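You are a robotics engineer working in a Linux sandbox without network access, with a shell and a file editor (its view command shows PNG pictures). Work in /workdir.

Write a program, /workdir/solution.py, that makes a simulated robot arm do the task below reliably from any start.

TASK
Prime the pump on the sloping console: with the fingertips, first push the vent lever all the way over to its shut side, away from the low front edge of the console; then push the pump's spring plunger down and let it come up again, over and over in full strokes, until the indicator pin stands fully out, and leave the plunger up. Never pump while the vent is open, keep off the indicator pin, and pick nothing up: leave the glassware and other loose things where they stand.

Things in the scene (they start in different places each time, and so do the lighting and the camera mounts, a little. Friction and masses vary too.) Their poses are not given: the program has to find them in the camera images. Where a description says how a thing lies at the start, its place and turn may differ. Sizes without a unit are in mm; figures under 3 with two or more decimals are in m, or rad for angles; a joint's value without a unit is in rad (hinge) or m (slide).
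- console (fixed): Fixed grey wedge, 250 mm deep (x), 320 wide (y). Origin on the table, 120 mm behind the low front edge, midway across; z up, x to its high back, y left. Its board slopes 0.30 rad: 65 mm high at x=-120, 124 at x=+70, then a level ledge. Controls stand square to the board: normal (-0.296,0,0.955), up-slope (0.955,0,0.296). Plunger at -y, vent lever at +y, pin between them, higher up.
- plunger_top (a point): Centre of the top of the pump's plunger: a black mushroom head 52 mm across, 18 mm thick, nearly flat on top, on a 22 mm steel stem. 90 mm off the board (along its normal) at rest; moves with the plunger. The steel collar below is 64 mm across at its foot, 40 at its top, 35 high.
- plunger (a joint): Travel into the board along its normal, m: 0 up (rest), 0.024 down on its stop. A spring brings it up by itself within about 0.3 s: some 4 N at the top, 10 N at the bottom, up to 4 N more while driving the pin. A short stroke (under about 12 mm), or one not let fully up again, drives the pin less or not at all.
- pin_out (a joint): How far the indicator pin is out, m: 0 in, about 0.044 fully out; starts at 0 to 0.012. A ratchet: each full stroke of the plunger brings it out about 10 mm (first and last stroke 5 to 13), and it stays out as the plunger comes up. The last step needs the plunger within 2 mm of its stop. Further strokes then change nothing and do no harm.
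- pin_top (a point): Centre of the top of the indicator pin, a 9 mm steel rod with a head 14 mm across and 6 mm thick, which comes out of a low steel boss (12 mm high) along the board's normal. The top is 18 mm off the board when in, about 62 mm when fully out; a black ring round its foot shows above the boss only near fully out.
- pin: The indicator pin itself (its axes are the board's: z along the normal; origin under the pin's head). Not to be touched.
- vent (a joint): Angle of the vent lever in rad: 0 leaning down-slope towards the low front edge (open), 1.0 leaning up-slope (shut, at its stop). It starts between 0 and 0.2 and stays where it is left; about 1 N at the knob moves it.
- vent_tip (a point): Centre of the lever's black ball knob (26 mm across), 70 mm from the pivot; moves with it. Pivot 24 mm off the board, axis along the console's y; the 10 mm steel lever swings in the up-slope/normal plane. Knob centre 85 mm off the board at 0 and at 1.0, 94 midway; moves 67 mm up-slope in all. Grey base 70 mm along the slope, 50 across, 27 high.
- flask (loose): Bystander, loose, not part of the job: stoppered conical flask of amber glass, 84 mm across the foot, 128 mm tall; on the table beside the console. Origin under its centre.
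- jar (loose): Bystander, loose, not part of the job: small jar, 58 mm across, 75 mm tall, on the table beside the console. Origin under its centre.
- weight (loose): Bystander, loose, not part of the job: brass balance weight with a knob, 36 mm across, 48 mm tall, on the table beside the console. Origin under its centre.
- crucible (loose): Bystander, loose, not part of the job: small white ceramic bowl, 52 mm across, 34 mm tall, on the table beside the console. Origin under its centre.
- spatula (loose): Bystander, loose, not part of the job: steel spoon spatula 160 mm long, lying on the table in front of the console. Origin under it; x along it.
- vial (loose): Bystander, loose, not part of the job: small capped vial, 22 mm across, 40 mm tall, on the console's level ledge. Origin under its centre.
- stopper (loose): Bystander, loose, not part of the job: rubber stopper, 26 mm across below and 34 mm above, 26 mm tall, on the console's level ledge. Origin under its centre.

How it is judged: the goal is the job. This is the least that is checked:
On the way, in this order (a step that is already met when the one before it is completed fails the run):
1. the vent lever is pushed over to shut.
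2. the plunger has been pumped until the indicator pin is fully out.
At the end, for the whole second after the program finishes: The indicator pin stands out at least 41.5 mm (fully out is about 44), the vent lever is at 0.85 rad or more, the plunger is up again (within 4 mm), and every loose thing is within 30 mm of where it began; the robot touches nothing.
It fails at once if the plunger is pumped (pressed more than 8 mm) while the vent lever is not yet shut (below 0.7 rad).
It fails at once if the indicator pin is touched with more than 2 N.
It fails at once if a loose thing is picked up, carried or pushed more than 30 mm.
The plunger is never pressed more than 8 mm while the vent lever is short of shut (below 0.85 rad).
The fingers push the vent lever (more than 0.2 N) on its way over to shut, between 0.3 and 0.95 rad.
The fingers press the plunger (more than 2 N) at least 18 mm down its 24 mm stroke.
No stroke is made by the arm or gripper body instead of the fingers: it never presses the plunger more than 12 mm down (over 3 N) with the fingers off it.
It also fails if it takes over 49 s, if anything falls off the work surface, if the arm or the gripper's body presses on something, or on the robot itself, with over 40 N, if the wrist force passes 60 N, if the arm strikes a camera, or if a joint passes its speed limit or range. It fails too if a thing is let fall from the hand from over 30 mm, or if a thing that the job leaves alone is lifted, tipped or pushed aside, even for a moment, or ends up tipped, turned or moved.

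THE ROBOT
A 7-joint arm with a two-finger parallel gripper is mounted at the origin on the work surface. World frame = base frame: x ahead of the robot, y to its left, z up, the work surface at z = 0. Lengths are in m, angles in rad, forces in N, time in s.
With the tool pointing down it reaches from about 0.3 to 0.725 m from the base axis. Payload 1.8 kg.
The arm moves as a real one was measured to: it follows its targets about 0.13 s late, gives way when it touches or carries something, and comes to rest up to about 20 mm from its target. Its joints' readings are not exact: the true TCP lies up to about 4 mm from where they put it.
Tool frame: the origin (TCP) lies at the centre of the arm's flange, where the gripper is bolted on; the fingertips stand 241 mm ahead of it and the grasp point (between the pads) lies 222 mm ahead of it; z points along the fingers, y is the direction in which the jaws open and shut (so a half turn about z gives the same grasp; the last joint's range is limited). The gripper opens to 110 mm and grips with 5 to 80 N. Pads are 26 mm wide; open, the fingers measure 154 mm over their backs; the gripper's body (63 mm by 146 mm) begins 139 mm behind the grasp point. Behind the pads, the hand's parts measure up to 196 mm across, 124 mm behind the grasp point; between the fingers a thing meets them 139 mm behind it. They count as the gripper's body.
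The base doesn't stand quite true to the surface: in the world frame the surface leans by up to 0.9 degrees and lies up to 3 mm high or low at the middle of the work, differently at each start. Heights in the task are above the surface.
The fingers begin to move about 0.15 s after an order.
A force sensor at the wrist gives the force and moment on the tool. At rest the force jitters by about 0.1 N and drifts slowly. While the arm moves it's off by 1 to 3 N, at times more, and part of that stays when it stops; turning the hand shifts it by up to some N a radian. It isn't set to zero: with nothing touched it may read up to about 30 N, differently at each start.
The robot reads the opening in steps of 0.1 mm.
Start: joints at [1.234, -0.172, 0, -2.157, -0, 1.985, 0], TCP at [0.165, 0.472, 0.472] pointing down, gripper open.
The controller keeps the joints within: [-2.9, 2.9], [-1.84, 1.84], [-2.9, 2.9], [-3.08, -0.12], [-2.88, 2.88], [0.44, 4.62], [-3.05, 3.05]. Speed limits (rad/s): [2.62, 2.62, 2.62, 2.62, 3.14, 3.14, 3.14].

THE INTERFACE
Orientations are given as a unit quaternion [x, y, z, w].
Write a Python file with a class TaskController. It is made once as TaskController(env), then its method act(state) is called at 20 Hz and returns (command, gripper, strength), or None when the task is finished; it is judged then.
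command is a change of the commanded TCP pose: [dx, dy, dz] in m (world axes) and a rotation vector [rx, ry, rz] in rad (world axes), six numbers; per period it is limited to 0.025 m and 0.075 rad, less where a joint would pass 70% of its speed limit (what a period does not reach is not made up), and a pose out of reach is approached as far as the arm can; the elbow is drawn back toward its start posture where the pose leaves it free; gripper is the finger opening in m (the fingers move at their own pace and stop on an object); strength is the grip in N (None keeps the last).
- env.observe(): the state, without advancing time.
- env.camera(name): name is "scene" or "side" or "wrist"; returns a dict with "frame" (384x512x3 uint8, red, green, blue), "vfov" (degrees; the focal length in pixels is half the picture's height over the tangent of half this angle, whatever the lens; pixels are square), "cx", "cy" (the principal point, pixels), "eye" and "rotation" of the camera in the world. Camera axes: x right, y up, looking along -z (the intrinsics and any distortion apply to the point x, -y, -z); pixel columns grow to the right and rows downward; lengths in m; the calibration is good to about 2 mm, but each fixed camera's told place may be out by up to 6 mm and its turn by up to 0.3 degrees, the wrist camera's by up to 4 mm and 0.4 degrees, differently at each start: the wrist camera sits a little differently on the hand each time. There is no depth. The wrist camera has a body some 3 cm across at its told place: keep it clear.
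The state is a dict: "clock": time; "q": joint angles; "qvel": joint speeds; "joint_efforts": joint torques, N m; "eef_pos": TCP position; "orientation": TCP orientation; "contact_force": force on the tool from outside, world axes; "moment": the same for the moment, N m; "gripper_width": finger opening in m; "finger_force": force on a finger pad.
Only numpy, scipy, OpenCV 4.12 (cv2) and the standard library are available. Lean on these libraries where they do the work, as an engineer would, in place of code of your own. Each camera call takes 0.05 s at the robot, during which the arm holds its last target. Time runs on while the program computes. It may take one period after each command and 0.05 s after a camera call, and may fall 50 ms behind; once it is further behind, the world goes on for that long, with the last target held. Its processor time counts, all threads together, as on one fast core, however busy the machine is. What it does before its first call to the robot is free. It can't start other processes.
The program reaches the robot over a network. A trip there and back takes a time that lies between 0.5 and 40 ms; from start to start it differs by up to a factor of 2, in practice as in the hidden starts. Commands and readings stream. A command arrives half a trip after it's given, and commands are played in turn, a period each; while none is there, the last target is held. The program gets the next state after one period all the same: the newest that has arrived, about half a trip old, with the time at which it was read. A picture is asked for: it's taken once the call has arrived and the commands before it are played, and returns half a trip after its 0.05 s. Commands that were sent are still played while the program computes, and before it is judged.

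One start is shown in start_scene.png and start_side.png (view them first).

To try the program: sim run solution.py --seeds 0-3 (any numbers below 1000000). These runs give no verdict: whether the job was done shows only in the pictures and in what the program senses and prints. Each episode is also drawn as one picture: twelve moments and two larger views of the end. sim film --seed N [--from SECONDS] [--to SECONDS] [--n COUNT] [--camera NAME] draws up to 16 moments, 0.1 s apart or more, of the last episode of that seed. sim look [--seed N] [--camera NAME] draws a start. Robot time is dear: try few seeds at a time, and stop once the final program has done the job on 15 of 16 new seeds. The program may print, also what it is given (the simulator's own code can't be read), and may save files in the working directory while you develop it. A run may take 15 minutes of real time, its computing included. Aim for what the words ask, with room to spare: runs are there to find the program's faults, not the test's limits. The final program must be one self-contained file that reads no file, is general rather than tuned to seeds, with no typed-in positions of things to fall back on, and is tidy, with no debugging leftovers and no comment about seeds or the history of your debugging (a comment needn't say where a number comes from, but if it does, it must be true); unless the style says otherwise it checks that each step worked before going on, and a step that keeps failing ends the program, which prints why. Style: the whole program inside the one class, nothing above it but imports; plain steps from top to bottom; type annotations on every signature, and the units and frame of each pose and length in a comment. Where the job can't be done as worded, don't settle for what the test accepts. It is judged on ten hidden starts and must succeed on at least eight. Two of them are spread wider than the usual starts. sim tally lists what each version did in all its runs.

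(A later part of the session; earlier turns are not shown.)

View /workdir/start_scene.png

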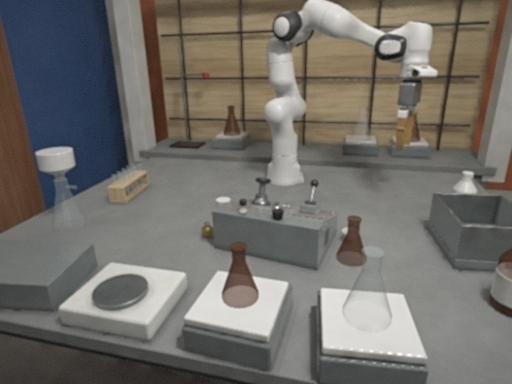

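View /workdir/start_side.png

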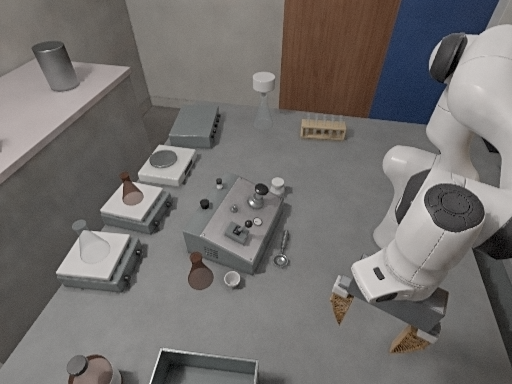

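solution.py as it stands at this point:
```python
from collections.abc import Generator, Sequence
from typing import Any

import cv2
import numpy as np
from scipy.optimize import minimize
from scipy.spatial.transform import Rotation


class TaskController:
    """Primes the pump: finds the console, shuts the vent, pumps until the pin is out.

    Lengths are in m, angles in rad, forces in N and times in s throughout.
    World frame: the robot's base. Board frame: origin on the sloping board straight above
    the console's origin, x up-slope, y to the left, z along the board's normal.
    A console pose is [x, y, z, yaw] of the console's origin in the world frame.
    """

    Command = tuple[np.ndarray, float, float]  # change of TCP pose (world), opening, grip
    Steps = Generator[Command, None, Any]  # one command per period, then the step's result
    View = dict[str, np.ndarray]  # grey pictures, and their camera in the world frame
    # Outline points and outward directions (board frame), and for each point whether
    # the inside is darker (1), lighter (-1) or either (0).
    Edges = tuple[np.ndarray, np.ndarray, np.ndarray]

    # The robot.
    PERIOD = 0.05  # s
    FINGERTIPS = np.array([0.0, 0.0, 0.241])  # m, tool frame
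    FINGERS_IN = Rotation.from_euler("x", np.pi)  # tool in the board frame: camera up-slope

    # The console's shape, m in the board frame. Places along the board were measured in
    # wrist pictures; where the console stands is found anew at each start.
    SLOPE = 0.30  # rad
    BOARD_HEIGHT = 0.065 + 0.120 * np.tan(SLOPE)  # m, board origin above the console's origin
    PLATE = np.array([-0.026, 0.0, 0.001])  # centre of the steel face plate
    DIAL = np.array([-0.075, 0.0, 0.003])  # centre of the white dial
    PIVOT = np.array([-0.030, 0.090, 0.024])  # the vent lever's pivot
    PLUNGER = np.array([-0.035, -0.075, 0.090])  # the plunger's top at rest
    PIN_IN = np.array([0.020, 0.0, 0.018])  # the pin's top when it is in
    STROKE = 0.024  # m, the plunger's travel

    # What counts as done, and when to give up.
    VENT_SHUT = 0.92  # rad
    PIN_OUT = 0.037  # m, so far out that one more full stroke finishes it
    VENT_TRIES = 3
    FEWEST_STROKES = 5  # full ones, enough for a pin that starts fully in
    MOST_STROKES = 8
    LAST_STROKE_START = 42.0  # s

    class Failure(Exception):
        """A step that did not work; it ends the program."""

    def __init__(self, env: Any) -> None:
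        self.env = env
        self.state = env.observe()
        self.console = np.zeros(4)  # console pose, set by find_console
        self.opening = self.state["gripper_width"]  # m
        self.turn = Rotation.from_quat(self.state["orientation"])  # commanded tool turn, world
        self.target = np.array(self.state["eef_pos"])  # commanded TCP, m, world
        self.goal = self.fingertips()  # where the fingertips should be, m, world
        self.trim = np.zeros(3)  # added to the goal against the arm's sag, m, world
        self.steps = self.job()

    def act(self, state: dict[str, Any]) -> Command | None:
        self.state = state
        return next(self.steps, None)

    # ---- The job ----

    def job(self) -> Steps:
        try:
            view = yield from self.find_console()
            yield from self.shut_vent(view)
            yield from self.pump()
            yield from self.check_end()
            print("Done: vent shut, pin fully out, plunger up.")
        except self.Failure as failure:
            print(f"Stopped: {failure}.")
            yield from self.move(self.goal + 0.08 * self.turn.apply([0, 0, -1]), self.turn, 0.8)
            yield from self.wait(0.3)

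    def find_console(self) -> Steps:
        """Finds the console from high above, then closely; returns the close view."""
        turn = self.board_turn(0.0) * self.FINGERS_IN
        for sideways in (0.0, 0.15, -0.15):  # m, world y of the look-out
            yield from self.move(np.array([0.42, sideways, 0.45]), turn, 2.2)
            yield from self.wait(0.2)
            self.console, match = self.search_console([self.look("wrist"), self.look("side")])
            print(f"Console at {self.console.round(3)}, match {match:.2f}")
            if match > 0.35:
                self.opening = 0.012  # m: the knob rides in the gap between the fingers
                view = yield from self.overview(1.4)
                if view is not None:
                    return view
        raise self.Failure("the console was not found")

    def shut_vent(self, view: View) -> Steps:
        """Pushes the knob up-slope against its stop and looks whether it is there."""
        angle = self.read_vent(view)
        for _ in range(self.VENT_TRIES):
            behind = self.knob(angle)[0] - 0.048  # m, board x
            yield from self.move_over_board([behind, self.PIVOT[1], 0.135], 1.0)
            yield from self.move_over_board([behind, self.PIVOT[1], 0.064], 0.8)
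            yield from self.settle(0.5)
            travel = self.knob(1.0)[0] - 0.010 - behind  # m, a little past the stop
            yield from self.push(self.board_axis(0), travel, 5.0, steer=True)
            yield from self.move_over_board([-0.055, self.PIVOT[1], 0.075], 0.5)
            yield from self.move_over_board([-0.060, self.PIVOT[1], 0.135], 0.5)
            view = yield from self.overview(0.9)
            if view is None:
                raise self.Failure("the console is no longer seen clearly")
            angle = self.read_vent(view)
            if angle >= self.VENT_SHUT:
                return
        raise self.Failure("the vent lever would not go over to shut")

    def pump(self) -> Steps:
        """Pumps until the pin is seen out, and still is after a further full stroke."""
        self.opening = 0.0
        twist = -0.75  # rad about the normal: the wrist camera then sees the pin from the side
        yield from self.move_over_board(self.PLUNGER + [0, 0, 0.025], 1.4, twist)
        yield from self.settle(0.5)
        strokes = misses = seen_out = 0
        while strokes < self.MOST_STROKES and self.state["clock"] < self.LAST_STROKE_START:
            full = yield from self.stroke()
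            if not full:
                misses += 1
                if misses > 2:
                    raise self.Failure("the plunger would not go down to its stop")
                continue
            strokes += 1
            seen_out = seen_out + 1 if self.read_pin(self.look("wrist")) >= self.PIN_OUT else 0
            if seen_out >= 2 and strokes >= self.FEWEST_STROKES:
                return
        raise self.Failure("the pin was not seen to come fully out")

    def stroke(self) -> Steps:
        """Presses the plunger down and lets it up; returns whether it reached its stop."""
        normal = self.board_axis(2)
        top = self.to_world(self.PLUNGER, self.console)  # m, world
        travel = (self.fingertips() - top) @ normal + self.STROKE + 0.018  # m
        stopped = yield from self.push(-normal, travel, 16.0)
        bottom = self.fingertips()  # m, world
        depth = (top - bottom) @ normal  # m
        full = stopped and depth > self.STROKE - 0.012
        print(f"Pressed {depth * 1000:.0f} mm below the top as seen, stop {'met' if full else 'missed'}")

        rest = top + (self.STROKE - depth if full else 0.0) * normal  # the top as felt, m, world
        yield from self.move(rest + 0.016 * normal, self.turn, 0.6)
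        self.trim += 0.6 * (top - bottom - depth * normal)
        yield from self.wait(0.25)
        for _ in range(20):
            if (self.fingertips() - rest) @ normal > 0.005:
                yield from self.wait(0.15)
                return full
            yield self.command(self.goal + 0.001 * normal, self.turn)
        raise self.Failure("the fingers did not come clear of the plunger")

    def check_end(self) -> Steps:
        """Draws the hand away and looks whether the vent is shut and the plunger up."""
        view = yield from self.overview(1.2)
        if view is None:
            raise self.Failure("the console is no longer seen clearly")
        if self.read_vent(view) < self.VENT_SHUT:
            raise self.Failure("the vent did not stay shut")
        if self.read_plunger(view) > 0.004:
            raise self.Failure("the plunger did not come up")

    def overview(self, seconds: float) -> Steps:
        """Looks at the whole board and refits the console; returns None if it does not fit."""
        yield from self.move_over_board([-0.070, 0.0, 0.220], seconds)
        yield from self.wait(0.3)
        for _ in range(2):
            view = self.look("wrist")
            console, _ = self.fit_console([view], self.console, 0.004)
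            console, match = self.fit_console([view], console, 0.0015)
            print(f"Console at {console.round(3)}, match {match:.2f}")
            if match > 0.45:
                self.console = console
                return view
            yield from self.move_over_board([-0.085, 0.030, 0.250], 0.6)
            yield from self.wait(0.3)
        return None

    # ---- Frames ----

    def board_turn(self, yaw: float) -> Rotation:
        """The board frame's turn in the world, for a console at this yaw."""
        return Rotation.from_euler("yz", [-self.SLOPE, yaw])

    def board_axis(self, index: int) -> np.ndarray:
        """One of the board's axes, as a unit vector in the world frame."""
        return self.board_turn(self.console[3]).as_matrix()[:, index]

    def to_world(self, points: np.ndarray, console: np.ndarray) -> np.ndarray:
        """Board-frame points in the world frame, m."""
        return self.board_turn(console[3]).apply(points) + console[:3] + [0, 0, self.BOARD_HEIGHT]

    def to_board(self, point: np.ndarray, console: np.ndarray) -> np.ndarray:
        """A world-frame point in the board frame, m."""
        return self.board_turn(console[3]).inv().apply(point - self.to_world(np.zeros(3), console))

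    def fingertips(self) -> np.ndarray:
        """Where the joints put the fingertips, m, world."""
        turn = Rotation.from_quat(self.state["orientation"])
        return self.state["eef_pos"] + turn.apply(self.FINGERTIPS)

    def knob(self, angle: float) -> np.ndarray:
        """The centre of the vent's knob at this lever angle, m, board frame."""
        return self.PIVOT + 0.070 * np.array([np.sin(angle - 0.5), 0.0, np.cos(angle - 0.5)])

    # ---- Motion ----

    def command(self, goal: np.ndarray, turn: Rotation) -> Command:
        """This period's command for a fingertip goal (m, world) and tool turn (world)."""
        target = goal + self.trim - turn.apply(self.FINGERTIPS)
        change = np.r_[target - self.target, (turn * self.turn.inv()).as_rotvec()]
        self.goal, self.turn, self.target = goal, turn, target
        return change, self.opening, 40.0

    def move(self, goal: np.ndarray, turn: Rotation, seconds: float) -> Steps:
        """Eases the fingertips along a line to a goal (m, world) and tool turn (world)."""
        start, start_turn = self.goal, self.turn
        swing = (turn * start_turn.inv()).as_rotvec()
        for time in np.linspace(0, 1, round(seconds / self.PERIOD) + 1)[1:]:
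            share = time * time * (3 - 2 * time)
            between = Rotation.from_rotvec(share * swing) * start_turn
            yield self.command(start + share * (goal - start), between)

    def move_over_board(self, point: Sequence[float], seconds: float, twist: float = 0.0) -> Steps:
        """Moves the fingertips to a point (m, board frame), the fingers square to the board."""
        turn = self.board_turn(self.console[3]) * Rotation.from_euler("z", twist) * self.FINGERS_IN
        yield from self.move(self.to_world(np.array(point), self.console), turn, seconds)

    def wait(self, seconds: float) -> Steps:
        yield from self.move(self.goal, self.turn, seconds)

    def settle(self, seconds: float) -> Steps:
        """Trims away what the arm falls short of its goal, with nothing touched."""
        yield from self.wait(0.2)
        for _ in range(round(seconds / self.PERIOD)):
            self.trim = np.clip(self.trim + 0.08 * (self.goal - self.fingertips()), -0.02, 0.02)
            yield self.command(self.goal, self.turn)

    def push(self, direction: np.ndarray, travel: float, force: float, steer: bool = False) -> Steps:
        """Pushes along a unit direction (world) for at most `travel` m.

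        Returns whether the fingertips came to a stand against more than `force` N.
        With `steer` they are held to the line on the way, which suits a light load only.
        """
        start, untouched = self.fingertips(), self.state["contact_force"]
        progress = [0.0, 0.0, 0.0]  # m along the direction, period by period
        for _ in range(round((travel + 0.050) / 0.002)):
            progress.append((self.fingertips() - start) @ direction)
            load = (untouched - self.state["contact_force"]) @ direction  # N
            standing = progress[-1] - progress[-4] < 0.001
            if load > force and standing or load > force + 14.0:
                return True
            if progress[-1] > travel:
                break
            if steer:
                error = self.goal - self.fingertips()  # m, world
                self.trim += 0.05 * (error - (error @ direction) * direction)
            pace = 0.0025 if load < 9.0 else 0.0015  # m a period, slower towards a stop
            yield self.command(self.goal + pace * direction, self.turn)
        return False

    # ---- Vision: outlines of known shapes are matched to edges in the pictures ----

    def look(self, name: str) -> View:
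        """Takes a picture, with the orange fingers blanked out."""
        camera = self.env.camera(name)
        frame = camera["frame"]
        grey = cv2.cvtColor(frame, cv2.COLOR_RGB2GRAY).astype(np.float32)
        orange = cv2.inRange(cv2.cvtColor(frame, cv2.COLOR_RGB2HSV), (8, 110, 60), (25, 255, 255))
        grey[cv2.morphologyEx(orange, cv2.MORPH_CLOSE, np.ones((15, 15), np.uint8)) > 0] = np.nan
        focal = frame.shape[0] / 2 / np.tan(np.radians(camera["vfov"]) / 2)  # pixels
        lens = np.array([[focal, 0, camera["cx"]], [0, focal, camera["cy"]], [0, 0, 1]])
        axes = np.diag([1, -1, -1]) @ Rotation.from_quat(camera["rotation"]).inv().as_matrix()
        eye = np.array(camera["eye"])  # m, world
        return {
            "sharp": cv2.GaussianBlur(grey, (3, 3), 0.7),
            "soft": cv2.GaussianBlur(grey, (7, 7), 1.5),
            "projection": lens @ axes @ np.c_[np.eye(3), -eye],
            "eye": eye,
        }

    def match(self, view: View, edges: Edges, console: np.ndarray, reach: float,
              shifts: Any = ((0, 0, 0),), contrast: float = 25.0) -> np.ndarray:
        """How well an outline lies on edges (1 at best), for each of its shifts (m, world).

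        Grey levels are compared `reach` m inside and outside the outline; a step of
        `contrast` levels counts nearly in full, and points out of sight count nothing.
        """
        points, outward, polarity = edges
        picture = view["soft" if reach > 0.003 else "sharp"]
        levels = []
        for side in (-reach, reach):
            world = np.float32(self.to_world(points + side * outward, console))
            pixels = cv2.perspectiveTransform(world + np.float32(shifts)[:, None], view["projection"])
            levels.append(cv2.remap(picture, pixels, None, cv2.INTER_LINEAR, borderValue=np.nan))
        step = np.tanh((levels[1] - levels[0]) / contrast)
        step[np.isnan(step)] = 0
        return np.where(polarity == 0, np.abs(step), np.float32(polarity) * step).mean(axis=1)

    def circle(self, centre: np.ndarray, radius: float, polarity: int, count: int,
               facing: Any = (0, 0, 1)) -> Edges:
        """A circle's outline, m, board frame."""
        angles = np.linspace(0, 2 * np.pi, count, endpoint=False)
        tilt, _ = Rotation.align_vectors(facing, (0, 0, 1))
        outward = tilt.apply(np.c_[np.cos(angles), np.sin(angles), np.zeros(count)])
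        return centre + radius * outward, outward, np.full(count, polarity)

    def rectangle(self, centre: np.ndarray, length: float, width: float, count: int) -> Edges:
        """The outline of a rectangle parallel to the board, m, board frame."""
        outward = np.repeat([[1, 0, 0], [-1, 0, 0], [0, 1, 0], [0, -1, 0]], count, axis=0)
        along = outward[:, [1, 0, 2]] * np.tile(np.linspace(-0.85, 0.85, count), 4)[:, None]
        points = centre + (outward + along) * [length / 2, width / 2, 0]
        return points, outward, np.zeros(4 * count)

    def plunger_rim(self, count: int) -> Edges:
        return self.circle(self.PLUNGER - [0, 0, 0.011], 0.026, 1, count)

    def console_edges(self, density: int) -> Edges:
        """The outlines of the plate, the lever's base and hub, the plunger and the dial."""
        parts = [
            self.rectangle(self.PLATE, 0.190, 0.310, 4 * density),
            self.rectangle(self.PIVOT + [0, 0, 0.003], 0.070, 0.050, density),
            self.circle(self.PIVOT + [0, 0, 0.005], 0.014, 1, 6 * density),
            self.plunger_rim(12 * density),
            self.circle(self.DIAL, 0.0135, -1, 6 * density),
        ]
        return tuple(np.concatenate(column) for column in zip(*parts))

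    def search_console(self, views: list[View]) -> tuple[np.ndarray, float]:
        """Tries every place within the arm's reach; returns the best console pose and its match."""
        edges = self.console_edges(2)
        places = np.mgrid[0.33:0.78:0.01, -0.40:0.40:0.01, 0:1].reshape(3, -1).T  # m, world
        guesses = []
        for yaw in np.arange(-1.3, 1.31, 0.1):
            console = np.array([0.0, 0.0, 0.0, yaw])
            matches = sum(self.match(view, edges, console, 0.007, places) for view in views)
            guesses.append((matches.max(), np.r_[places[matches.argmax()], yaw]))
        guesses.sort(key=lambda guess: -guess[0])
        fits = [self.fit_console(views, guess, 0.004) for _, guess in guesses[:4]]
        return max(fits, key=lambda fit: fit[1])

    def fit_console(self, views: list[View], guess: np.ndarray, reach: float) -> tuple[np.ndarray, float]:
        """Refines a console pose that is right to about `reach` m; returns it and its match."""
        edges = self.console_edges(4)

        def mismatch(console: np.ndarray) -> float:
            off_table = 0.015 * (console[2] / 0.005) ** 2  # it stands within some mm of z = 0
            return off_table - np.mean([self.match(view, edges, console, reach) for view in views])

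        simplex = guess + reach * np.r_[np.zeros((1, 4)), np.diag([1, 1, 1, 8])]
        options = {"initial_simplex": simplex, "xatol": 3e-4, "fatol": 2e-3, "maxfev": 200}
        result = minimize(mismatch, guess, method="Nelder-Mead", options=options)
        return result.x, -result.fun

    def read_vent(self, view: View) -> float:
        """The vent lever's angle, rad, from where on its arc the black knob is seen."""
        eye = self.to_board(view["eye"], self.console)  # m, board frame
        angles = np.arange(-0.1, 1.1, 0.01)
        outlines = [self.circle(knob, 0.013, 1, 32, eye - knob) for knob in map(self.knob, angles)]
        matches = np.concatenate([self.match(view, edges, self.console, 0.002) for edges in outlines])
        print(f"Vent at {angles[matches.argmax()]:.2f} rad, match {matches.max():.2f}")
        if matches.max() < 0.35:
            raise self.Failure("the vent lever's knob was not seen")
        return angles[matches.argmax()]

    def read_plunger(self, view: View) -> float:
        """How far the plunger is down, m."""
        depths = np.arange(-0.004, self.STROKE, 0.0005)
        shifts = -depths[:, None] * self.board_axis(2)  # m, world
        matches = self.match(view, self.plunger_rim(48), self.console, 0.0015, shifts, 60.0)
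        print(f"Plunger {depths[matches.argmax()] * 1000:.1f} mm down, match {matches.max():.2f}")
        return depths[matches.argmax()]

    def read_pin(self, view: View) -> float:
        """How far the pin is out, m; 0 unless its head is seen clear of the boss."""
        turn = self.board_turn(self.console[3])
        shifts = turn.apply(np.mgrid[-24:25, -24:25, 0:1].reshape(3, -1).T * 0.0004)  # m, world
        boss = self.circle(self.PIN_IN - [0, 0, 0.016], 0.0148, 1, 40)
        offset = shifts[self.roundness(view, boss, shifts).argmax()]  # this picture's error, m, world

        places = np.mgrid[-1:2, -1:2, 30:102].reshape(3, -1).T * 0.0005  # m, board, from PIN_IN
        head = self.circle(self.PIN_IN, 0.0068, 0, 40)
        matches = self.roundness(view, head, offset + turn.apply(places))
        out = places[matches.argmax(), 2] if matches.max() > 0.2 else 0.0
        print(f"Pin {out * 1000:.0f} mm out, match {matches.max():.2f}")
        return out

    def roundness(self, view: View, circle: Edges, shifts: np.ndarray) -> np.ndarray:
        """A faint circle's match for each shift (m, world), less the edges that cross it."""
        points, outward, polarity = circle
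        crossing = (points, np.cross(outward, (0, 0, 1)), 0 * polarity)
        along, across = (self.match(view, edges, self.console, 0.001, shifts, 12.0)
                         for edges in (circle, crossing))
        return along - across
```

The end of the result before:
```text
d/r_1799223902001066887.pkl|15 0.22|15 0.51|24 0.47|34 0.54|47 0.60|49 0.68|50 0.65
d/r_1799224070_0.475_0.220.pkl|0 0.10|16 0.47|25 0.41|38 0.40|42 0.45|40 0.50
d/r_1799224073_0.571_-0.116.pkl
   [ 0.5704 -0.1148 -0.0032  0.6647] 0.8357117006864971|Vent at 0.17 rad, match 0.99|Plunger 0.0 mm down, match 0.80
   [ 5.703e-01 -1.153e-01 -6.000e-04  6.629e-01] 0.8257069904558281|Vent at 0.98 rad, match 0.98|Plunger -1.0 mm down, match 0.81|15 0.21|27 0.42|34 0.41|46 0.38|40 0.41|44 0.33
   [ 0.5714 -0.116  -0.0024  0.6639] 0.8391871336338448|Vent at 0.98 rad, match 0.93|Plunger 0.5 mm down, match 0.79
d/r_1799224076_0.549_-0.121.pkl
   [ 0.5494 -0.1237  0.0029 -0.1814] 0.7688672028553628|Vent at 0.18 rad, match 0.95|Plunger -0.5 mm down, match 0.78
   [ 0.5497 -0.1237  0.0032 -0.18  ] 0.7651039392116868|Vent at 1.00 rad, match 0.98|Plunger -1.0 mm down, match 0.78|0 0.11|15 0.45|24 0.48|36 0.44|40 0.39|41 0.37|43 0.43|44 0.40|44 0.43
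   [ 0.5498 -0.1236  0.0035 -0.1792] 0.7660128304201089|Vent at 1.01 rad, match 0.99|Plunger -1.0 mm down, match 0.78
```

```bash
cd /workdir; python3 - <<'E'
s=open('solution.py').read()
def rep(a,b):
    global s
    assert s.count(a)==1,a
    s=s.replace(a,b)
rep("from collections.abc import Generator, Sequence","from collections.abc import Generator")
rep("import numpy as np\n","import numpy as np\nfrom numpy.typing import ArrayLike\n")
rep("point: Sequence[float]","point: ArrayLike")
rep("shifts: Any =","shifts: ArrayLike =")
rep("facing: Any =","facing: ArrayLike =")
rep('''            yield from self.move(self.goal + 0.08 * self.turn.apply([0, 0, -1]), self.turn, 0.8)
''','''            clear = self.goal + self.turn.apply([0, 0, -0.08])  # m, world: back along the fingers
            yield from self.move(clear, self.turn, 0.8)
''')
rep('''        turn = self.board_turn(0.0) * self.FINGERS_IN
        for sideways in (0.0, 0.15, -0.15):  # m, world y of the look-out
            yield from self.move(np.array([0.42, sideways, 0.45]), turn, 2.2)
''','''        turn = self.board_turn(0.0) * self.FINGERS_IN  # world: the wrist camera looks down
        for sideways in (0.0, 0.15, -0.15):  # m, world y
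            lookout = np.array([0.42, sideways, 0.45])  # fingertips, m, world
            yield from self.move(lookout, turn, 2.2)
''')
rep('''            behind = self.knob(angle)[0] - 0.048  # m, board x
            yield from self.move_over_board([behind, self.PIVOT[1], 0.135], 1.0)
            yield from self.move_over_board([behind, self.PIVOT[1], 0.064], 0.8)
''','''            behind = self.knob(angle)[0] - 0.048  # m, board x: the fingers clear of the knob
            yield from self.move_over_board([behind, lane, high], 1.0)
            yield from self.move_over_board([behind, lane, low], 0.8)
''')
rep('''        angle = self.read_vent(view)
        for _ in range(self.VENT_TRIES):
''','''        lane = self.PIVOT[1]  # m, board y of the lever
        low, high = 0.064, 0.135  # m, board z of the fingertips: pushing, and passing above
        backed_off = self.knob(1.0)[0] - 0.060  # m, board x
        angle = self.read_vent(view)
        for _ in range(self.VENT_TRIES):
''')
rep('''            yield from self.move_over_board([-0.055, self.PIVOT[1], 0.075], 0.5)
            yield from self.move_over_board([-0.060, self.PIVOT[1], 0.135], 0.5)
''','''            yield from self.move_over_board([backed_off, lane, low + 0.010], 0.5)
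            yield from self.move_over_board([backed_off, lane, high], 0.5)
''')
rep("0.010 - behind  # m, a little past the stop","0.010 - behind  # m along board x, a little past the stop")
rep('''        yield from self.move_over_board(self.PLUNGER + [0, 0, 0.025], 1.4, twist)
''','''        above = self.PLUNGER + [0, 0, 0.025]  # m, board frame
        yield from self.move_over_board(above, 1.4, twist)
''')
rep("+ self.STROKE + 0.018  # m","+ self.STROKE + 0.018  # m down the normal")
rep("@ normal  # m\n        full","@ normal  # m down the normal\n        full")
rep('''        self.trim += 0.6 * (top - bottom - depth * normal)
''','''        self.trim += 0.6 * (top - bottom - depth * normal)  # centres the next stroke on the head
''')
rep('''            if (self.fingertips() - rest) @ normal > 0.005:
''','''            if (self.fingertips() - rest) @ normal > 0.005:  # m clear of the head
''')
rep("self.read_plunger(view) > 0.004:","self.read_plunger(view) > self.PLUNGER_UP:")
rep("    VENT_TRIES = 3\n","    PLUNGER_UP = 0.004  # m down its travel at most\n    VENT_TRIES = 3\n")
rep('''        yield from self.move_over_board([-0.070, 0.0, 0.220], seconds)
        yield from self.wait(0.3)
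        for _ in range(2):
''','''        for lookout in ([-0.070, 0.0, 0.220], [-0.085, 0.030, 0.250]):  # fingertips, m, board frame
            yield from self.move_over_board(lookout, seconds)
            yield from self.wait(0.3)
''')
rep('''            yield from self.move_over_board([-0.085, 0.030, 0.250], 0.6)
            yield from self.wait(0.3)
''','')
rep("standing = progress[-1] - progress[-4] < 0.001","standing = progress[-1] - progress[-4] < 0.001  # m in three periods")
rep("if load > force and standing or load","if (load > force and standing) or load")
rep('''    def plunger_rim(self, count: int) -> Edges:
''','''    def plunger_rim(self, count: int) -> Edges:
        """The outline of the plunger's head at rest, at its widest, m, board frame."""
''')
rep('''"""The outlines of the plate, the lever's base and hub, the plunger and the dial."""''','''"""Outlines of the plate, the lever's base and hub, the plunger and the dial, m, board frame."""''')
rep("depths = np.arange(-0.004, self.STROKE, 0.0005)","depths = np.arange(-0.004, self.STROKE, 0.0005)  # m down the normal")
rep("0.0148, 1, 40)","0.0148, 1, 40)  # its foot, m, board frame")
rep("0.0068, 0, 40)","0.0068, 0, 40)  # m, board frame")
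rep("angles = np.arange(-0.1, 1.1, 0.01)","angles = np.arange(-0.1, 1.1, 0.01)  # rad")
rep('''        """Moves the fingertips to a point (m, board frame), the fingers square to the board."""''','''        """Moves the fingertips to a point (m, board frame), twisted (rad) about the normal."""''')
open('solution.py','w').write(s)
E
cat solution.py | sed -n 20,190p; sim run solution.py --seeds 100-103
```

```text
    Command = tuple[np.ndarray, float, float]  # change of TCP pose (world), opening, grip
    Steps = Generator[Command, None, Any]  # one command per period, then the step's result
    View = dict[str, np.ndarray]  # grey pictures, and their camera in the world frame
    # Outline points and outward directions (board frame), and for each point whether
    # the inside is darker (1), lighter (-1) or either (0).
    Edges = tuple[np.ndarray, np.ndarray, np.ndarray]

    # The robot.
    PERIOD = 0.05  # s
    FINGERTIPS = np.array([0.0, 0.0, 0.241])  # m, tool frame
    FINGERS_IN = Rotation.from_euler("x", np.pi)  # tool in the board frame: camera up-slope

    # The console's shape, m in the board frame. Places along the board were measured in
    # wrist pictures; where the console stands is found anew at each start.
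    SLOPE = 0.30  # rad
    BOARD_HEIGHT = 0.065 + 0.120 * np.tan(SLOPE)  # m, board origin above the console's origin
    PLATE = np.array([-0.026, 0.0, 0.001])  # centre of the steel face plate
    DIAL = np.array([-0.075, 0.0, 0.003])  # centre of the white dial
    PIVOT = np.array([-0.030, 0.090, 0.024])  # the vent lever's pivot
    PLUNGER = np.array([-0.035, -0.075, 0.090])  # the plunger's top at rest
    PIN_IN = np.array([0.020, 0.0, 0.018])  # the pin's top when it is in
    STROKE = 0.024  # m, the plunger's travel

    # What counts as done, and when to give up.
    VENT_SHUT = 0.92  # rad
    PIN_OUT = 0.037  # m, so far out that one more full stroke finishes it
    PLUNGER_UP = 0.004  # m down its travel at most
    VENT_TRIES = 3
    FEWEST_STROKES = 5  # full ones, enough for a pin that starts fully in
    MOST_STROKES = 8
    LAST_STROKE_START = 42.0  # s

    class Failure(Exception):
        """A step that did not work; it ends the program."""

    def __init__(self, env: Any) -> None:
        self.env = env
        self.state = env.observe()
        self.console = np.zeros(4)  # console pose, set by find_console
        self.opening = self.state["gripper_width"]  # m
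        self.turn = Rotation.from_quat(self.state["orientation"])  # commanded tool turn, world
        self.target = np.array(self.state["eef_pos"])  # commanded TCP, m, world
        self.goal = self.fingertips()  # where the fingertips should be, m, world
        self.trim = np.zeros(3)  # added to the goal against the arm's sag, m, world
        self.steps = self.job()

    def act(self, state: dict[str, Any]) -> Command | None:
        self.state = state
        return next(self.steps, None)

    # ---- The job ----

    def job(self) -> Steps:
        try:
            view = yield from self.find_console()
            yield from self.shut_vent(view)
            yield from self.pump()
            yield from self.check_end()
            print("Done: vent shut, pin fully out, plunger up.")
        except self.Failure as failure:
            print(f"Stopped: {failure}.")
            clear = self.goal + self.turn.apply([0, 0, -0.08])  # m, world: back along the fingers
            yield from self.move(clear, self.turn, 0.8)
            yield from self.wait(0.3)

    def find_console(self) -> Steps:
        """Finds the console from high above, then closely; returns the close view."""
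        turn = self.board_turn(0.0) * self.FINGERS_IN  # world: the wrist camera looks down
        for sideways in (0.0, 0.15, -0.15):  # m, world y
            lookout = np.array([0.42, sideways, 0.45])  # fingertips, m, world
            yield from self.move(lookout, turn, 2.2)
            yield from self.wait(0.2)
            self.console, match = self.search_console([self.look("wrist"), self.look("side")])
            print(f"Console at {self.console.round(3)}, match {match:.2f}")
            if match > 0.35:
                self.opening = 0.012  # m: the knob rides in the gap between the fingers
                view = yield from self.overview(1.4)
                if view is not None:
                    return view
        raise self.Failure("the console was not found")

    def shut_vent(self, view: View) -> Steps:
        """Pushes the knob up-slope against its stop and looks whether it is there."""
        lane = self.PIVOT[1]  # m, board y of the lever
        low, high = 0.064, 0.135  # m, board z of the fingertips: pushing, and passing above
        backed_off = self.knob(1.0)[0] - 0.060  # m, board x
        angle = self.read_vent(view)
        for _ in range(self.VENT_TRIES):
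            behind = self.knob(angle)[0] - 0.048  # m, board x: the fingers clear of the knob
            yield from self.move_over_board([behind, lane, high], 1.0)
            yield from self.move_over_board([behind, lane, low], 0.8)
            yield from self.settle(0.5)
            travel = self.knob(1.0)[0] - 0.010 - behind  # m along board x, a little past the stop
            yield from self.push(self.board_axis(0), travel, 5.0, steer=True)
            yield from self.move_over_board([backed_off, lane, low + 0.010], 0.5)
            yield from self.move_over_board([backed_off, lane, high], 0.5)
            view = yield from self.overview(0.9)
            if view is None:
                raise self.Failure("the console is no longer seen clearly")
            angle = self.read_vent(view)
            if angle >= self.VENT_SHUT:
                return
        raise self.Failure("the vent lever would not go over to shut")

    def pump(self) -> Steps:
        """Pumps until the pin is seen out, and still is after a further full stroke."""
        self.opening = 0.0
        twist = -0.75  # rad about the normal: the wrist camera then sees the pin from the side
        above = self.PLUNGER + [0, 0, 0.025]  # m, board frame
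        yield from self.move_over_board(above, 1.4, twist)
        yield from self.settle(0.5)
        strokes = misses = seen_out = 0
        while strokes < self.MOST_STROKES and self.state["clock"] < self.LAST_STROKE_START:
            full = yield from self.stroke()
            if not full:
                misses += 1
                if misses > 2:
                    raise self.Failure("the plunger would not go down to its stop")
                continue
            strokes += 1
            seen_out = seen_out + 1 if self.read_pin(self.look("wrist")) >= self.PIN_OUT else 0
            if seen_out >= 2 and strokes >= self.FEWEST_STROKES:
                return
        raise self.Failure("the pin was not seen to come fully out")

    def stroke(self) -> Steps:
        """Presses the plunger down and lets it up; returns whether it reached its stop."""
        normal = self.board_axis(2)
        top = self.to_world(self.PLUNGER, self.console)  # m, world
        travel = (self.fingertips() - top) @ normal + self.STROKE + 0.018  # m down the normal
        stopped = yield from self.push(-normal, travel, 16.0)
        bottom = self.fingertips()  # m, world
        depth = (top - bottom) @ normal  # m down the normal
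        full = stopped and depth > self.STROKE - 0.012
        print(f"Pressed {depth * 1000:.0f} mm below the top as seen, stop {'met' if full else 'missed'}")

        rest = top + (self.STROKE - depth if full else 0.0) * normal  # the top as felt, m, world
        yield from self.move(rest + 0.016 * normal, self.turn, 0.6)
        self.trim += 0.6 * (top - bottom - depth * normal)  # centres the next stroke on the head
        yield from self.wait(0.25)
        for _ in range(20):
            if (self.fingertips() - rest) @ normal > 0.005:  # m clear of the head
                yield from self.wait(0.15)
                return full
            yield self.command(self.goal + 0.001 * normal, self.turn)
        raise self.Failure("the fingers did not come clear of the plunger")

    def check_end(self) -> Steps:
        """Draws the hand away and looks whether the vent is shut and the plunger up."""
        view = yield from self.overview(1.2)
        if view is None:
            raise self.Failure("the console is no longer seen clearly")
        if self.read_vent(view) < self.VENT_SHUT:
            raise self.Failure("the vent did not stay shut")
        if self.read_plunger(view) > self.PLUNGER_UP:
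            raise self.Failure("the plunger did not come up")

    def overview(self, seconds: float) -> Steps:
        """Looks at the whole board and refits the console; returns None if it does not fit."""
        for lookout in ([-0.070, 0.0, 0.220], [-0.085, 0.030, 0.250]):  # fingertips, m, board frame
            yield from self.move_over_board(lookout, seconds)
            yield from self.wait(0.3)
            view = self.look("wrist")
            console, _ = self.fit_console([view], self.console, 0.004)
            console, match = self.fit_console([view], console, 0.0015)
            print(f"Console at {console.round(3)}, match {match:.2f}")
            if match > 0.45:
                self.console = console
                return view
        return None

seed 100: ran (30.27 s, 0.57 s of it while the program computed)
  peaks (forces smoothed over 0.04 s; joint_speed as a share of its limit): {'wrist_N': 20.86, 'joint_speed': 0.29}
  printed:
    Console at [ 0.682  0.156 -0.001  0.111], match 0.71
    Console at [ 0.681  0.152 -0.001  0.11 ], match 0.79
    Vent at 0.16 rad, match 0.96
    Console at [0.681 0.151 0.    0.102], match 0.78
    Vent at 1.01 rad, match 0.97
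    Pressed 28 mm below the top as seen, stop met
    Pin 18 mm out, match 0.36
    Pressed 28 mm below the top as seen, stop met
    Pin 28 mm out, match 0.40
    Pressed 28 mm below the top as seen, stop met
    Pin 36 mm out, match 0.33
    Pressed 28 mm below the top as seen, stop met
    Pin 44 mm out, match 0.33
    Pressed 28 mm below the top as seen, stop met
    Pin 44 mm out, match 0.32
    Console at [0.681 0.151 0.    0.103], match 0.77
    Vent at 1.01 rad, match 0.97
    Plunger 2.5 mm down, match 0.76
    Done: vent shut, pin fully out, plunger up.
seed 101: ran (30.21 s, 0.62 s of it while the program computed)
  peaks (forces smoothed over 0.04 s; joint_speed as a share of its limit): {'wrist_N': 26.82, 'joint_speed': 0.29}
  printed:
    Console at [ 0.516 -0.082  0.004 -0.216], match 0.66
    Console at [ 0.516 -0.085 -0.002 -0.226], match 0.77
    Vent at 0.02 rad, match 0.99
    Console at [ 0.515 -0.082  0.005 -0.228], match 0.74
    Vent at 0.99 rad, match 0.67
    Pressed 34 mm below the top as seen, stop met
    Pin 20 mm out, match 0.35
    Pressed 34 mm below the top as seen, stop met
    Pin 34 mm out, match 0.42
    Pressed 34 mm below the top as seen, stop met
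    Pin 42 mm out, match 0.35
    Pressed 34 mm below the top as seen, stop met
    Pin 43 mm out, match 0.38
    Pressed 34 mm below the top as seen, stop met
    Pin 42 mm out, match 0.42
    Console at [ 0.516 -0.082  0.004 -0.231], match 0.73
    Vent at 0.98 rad, match 0.73
    Plunger -0.5 mm down, match 0.77
    Done: vent shut, pin fully out, plunger up.
seed 102: ran (30.2 s, 0.58 s of it while the program computed)
  peaks (forces smoothed over 0.04 s; joint_speed as a share of its limit): {'wrist_N': 23.53, 'joint_speed': 0.29}
  printed:
    Console at [ 0.591 -0.054  0.003 -0.668], match 0.70
    Console at [ 0.592 -0.056  0.001 -0.669], match 0.77
    Vent at 0.09 rad, match 0.74
    Console at [ 0.592 -0.057  0.001 -0.681], match 0.76
    Vent at 1.00 rad, match 0.69
    Pressed 29 mm below the top as seen, stop met
    Pin 0 mm out, match 0.09
    Pressed 29 mm below the top as seen, stop met
    Pin 18 mm out, match 0.30
    Pressed 29 mm below the top as seen, stop met
    Pin 31 mm out, match 0.28
    Pressed 29 mm below the top as seen, stop met
    Pin 40 mm out, match 0.34
    Pressed 29 mm below the top as seen, stop met
    Pin 40 mm out, match 0.40
    Console at [ 0.592 -0.058  0.001 -0.682], match 0.76
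    Vent at 1.01 rad, match 0.67
    Plunger -1.0 mm down, match 0.73
    Done: vent shut, pin fully out, plunger up.
seed 103: ran (30.31 s, 0.65 s of it while the program computed)
  peaks (forces smoothed over 0.04 s; joint_speed as a share of its limit): {'wrist_N': 23.03, 'joint_speed': 0.29}
  printed:
    Console at [ 0.557  0.031 -0.002  0.267], match 0.66
    Console at [ 0.559  0.028 -0.002  0.267], match 0.81
    Vent at 0.03 rad, match 0.97
    Console at [ 0.559  0.027 -0.002  0.268], match 0.81
    Vent at 1.01 rad, match 0.95
    Pressed 26 mm below the top as seen, stop met
    Pin 23 mm out, match 0.49
    Pressed 26 mm below the top as seen, stop met
    Pin 33 mm out, match 0.43
    Pressed 26 mm below the top as seen, stop met
    Pin 42 mm out, match 0.40
    Pressed 26 mm below the top as seen, stop met
    Pin 42 mm out, match 0.38
    Pressed 26 mm below the top as seen, stop met
    Pin 44 mm out, match 0.35
    Console at [ 0.559  0.028 -0.002  0.267], match 0.80
    Vent at 1.01 rad, match 0.96
    Plunger -1.5 mm down, match 0.73
    Done: vent shut, pin fully out, plunger up.
seed 100 drawn, picture: /workdir/pics/film_15_100.png
seed 101 drawn, picture: /workdir/pics/film_15_101.png
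seed 102 drawn, picture: /workdir/pics/film_15_102.png
seed 103 drawn, picture: /workdir/pics/film_15_103.png
4 run
```

View /workdir/pics/film_15_101.png

```bash
cd /workdir; sim film --seed 101 --from 6.5 --to 17 --n 16 --camera wrist
```

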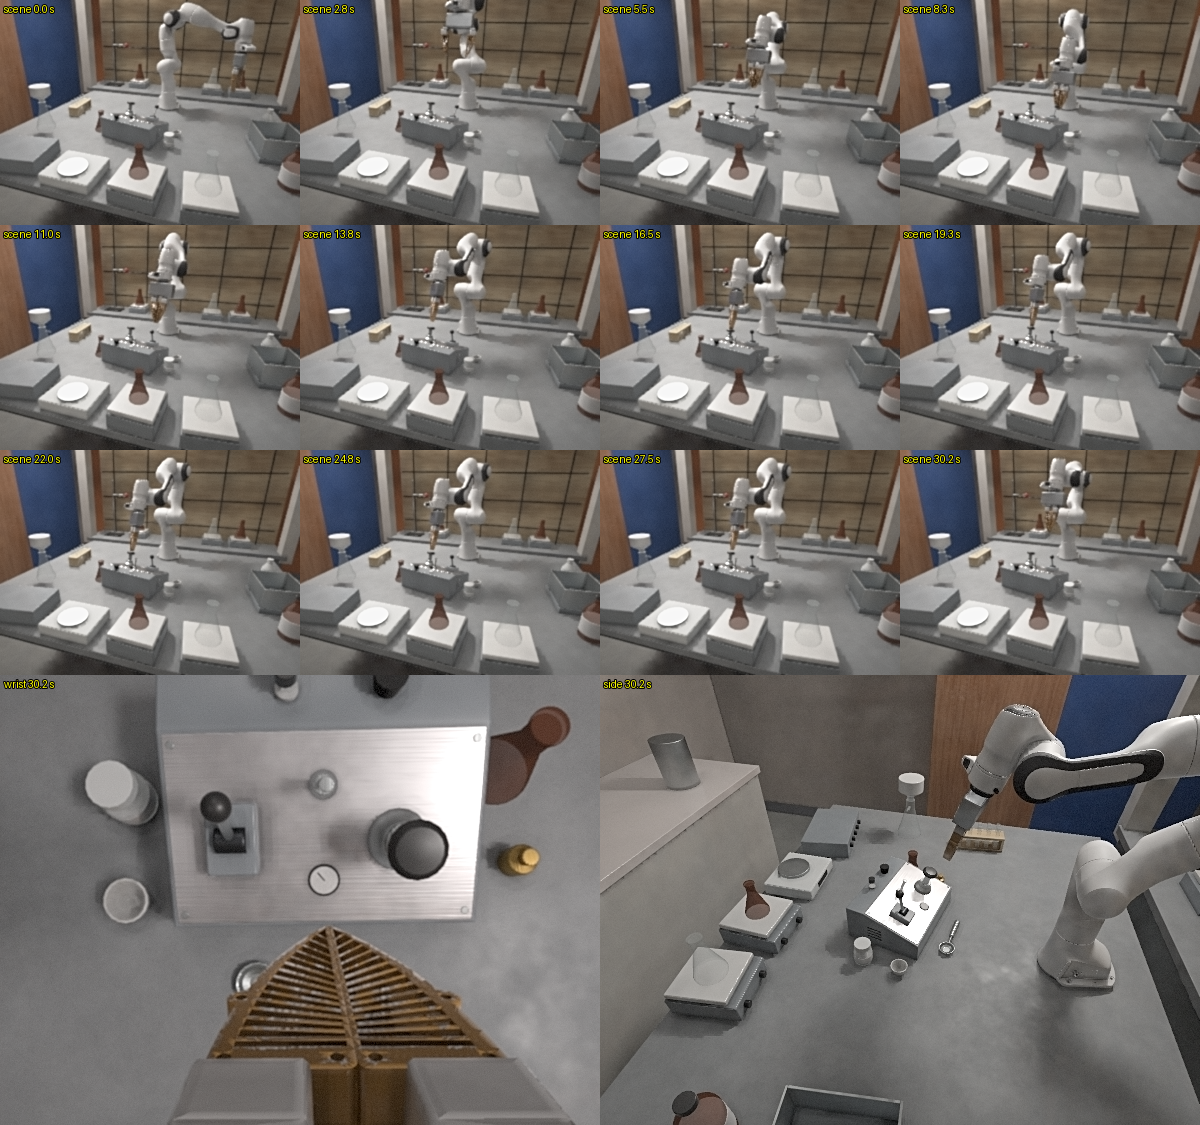

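```text
picture: /workdir/pics/part_0_101.png
```

View /workdir/pics/part_0_101.png

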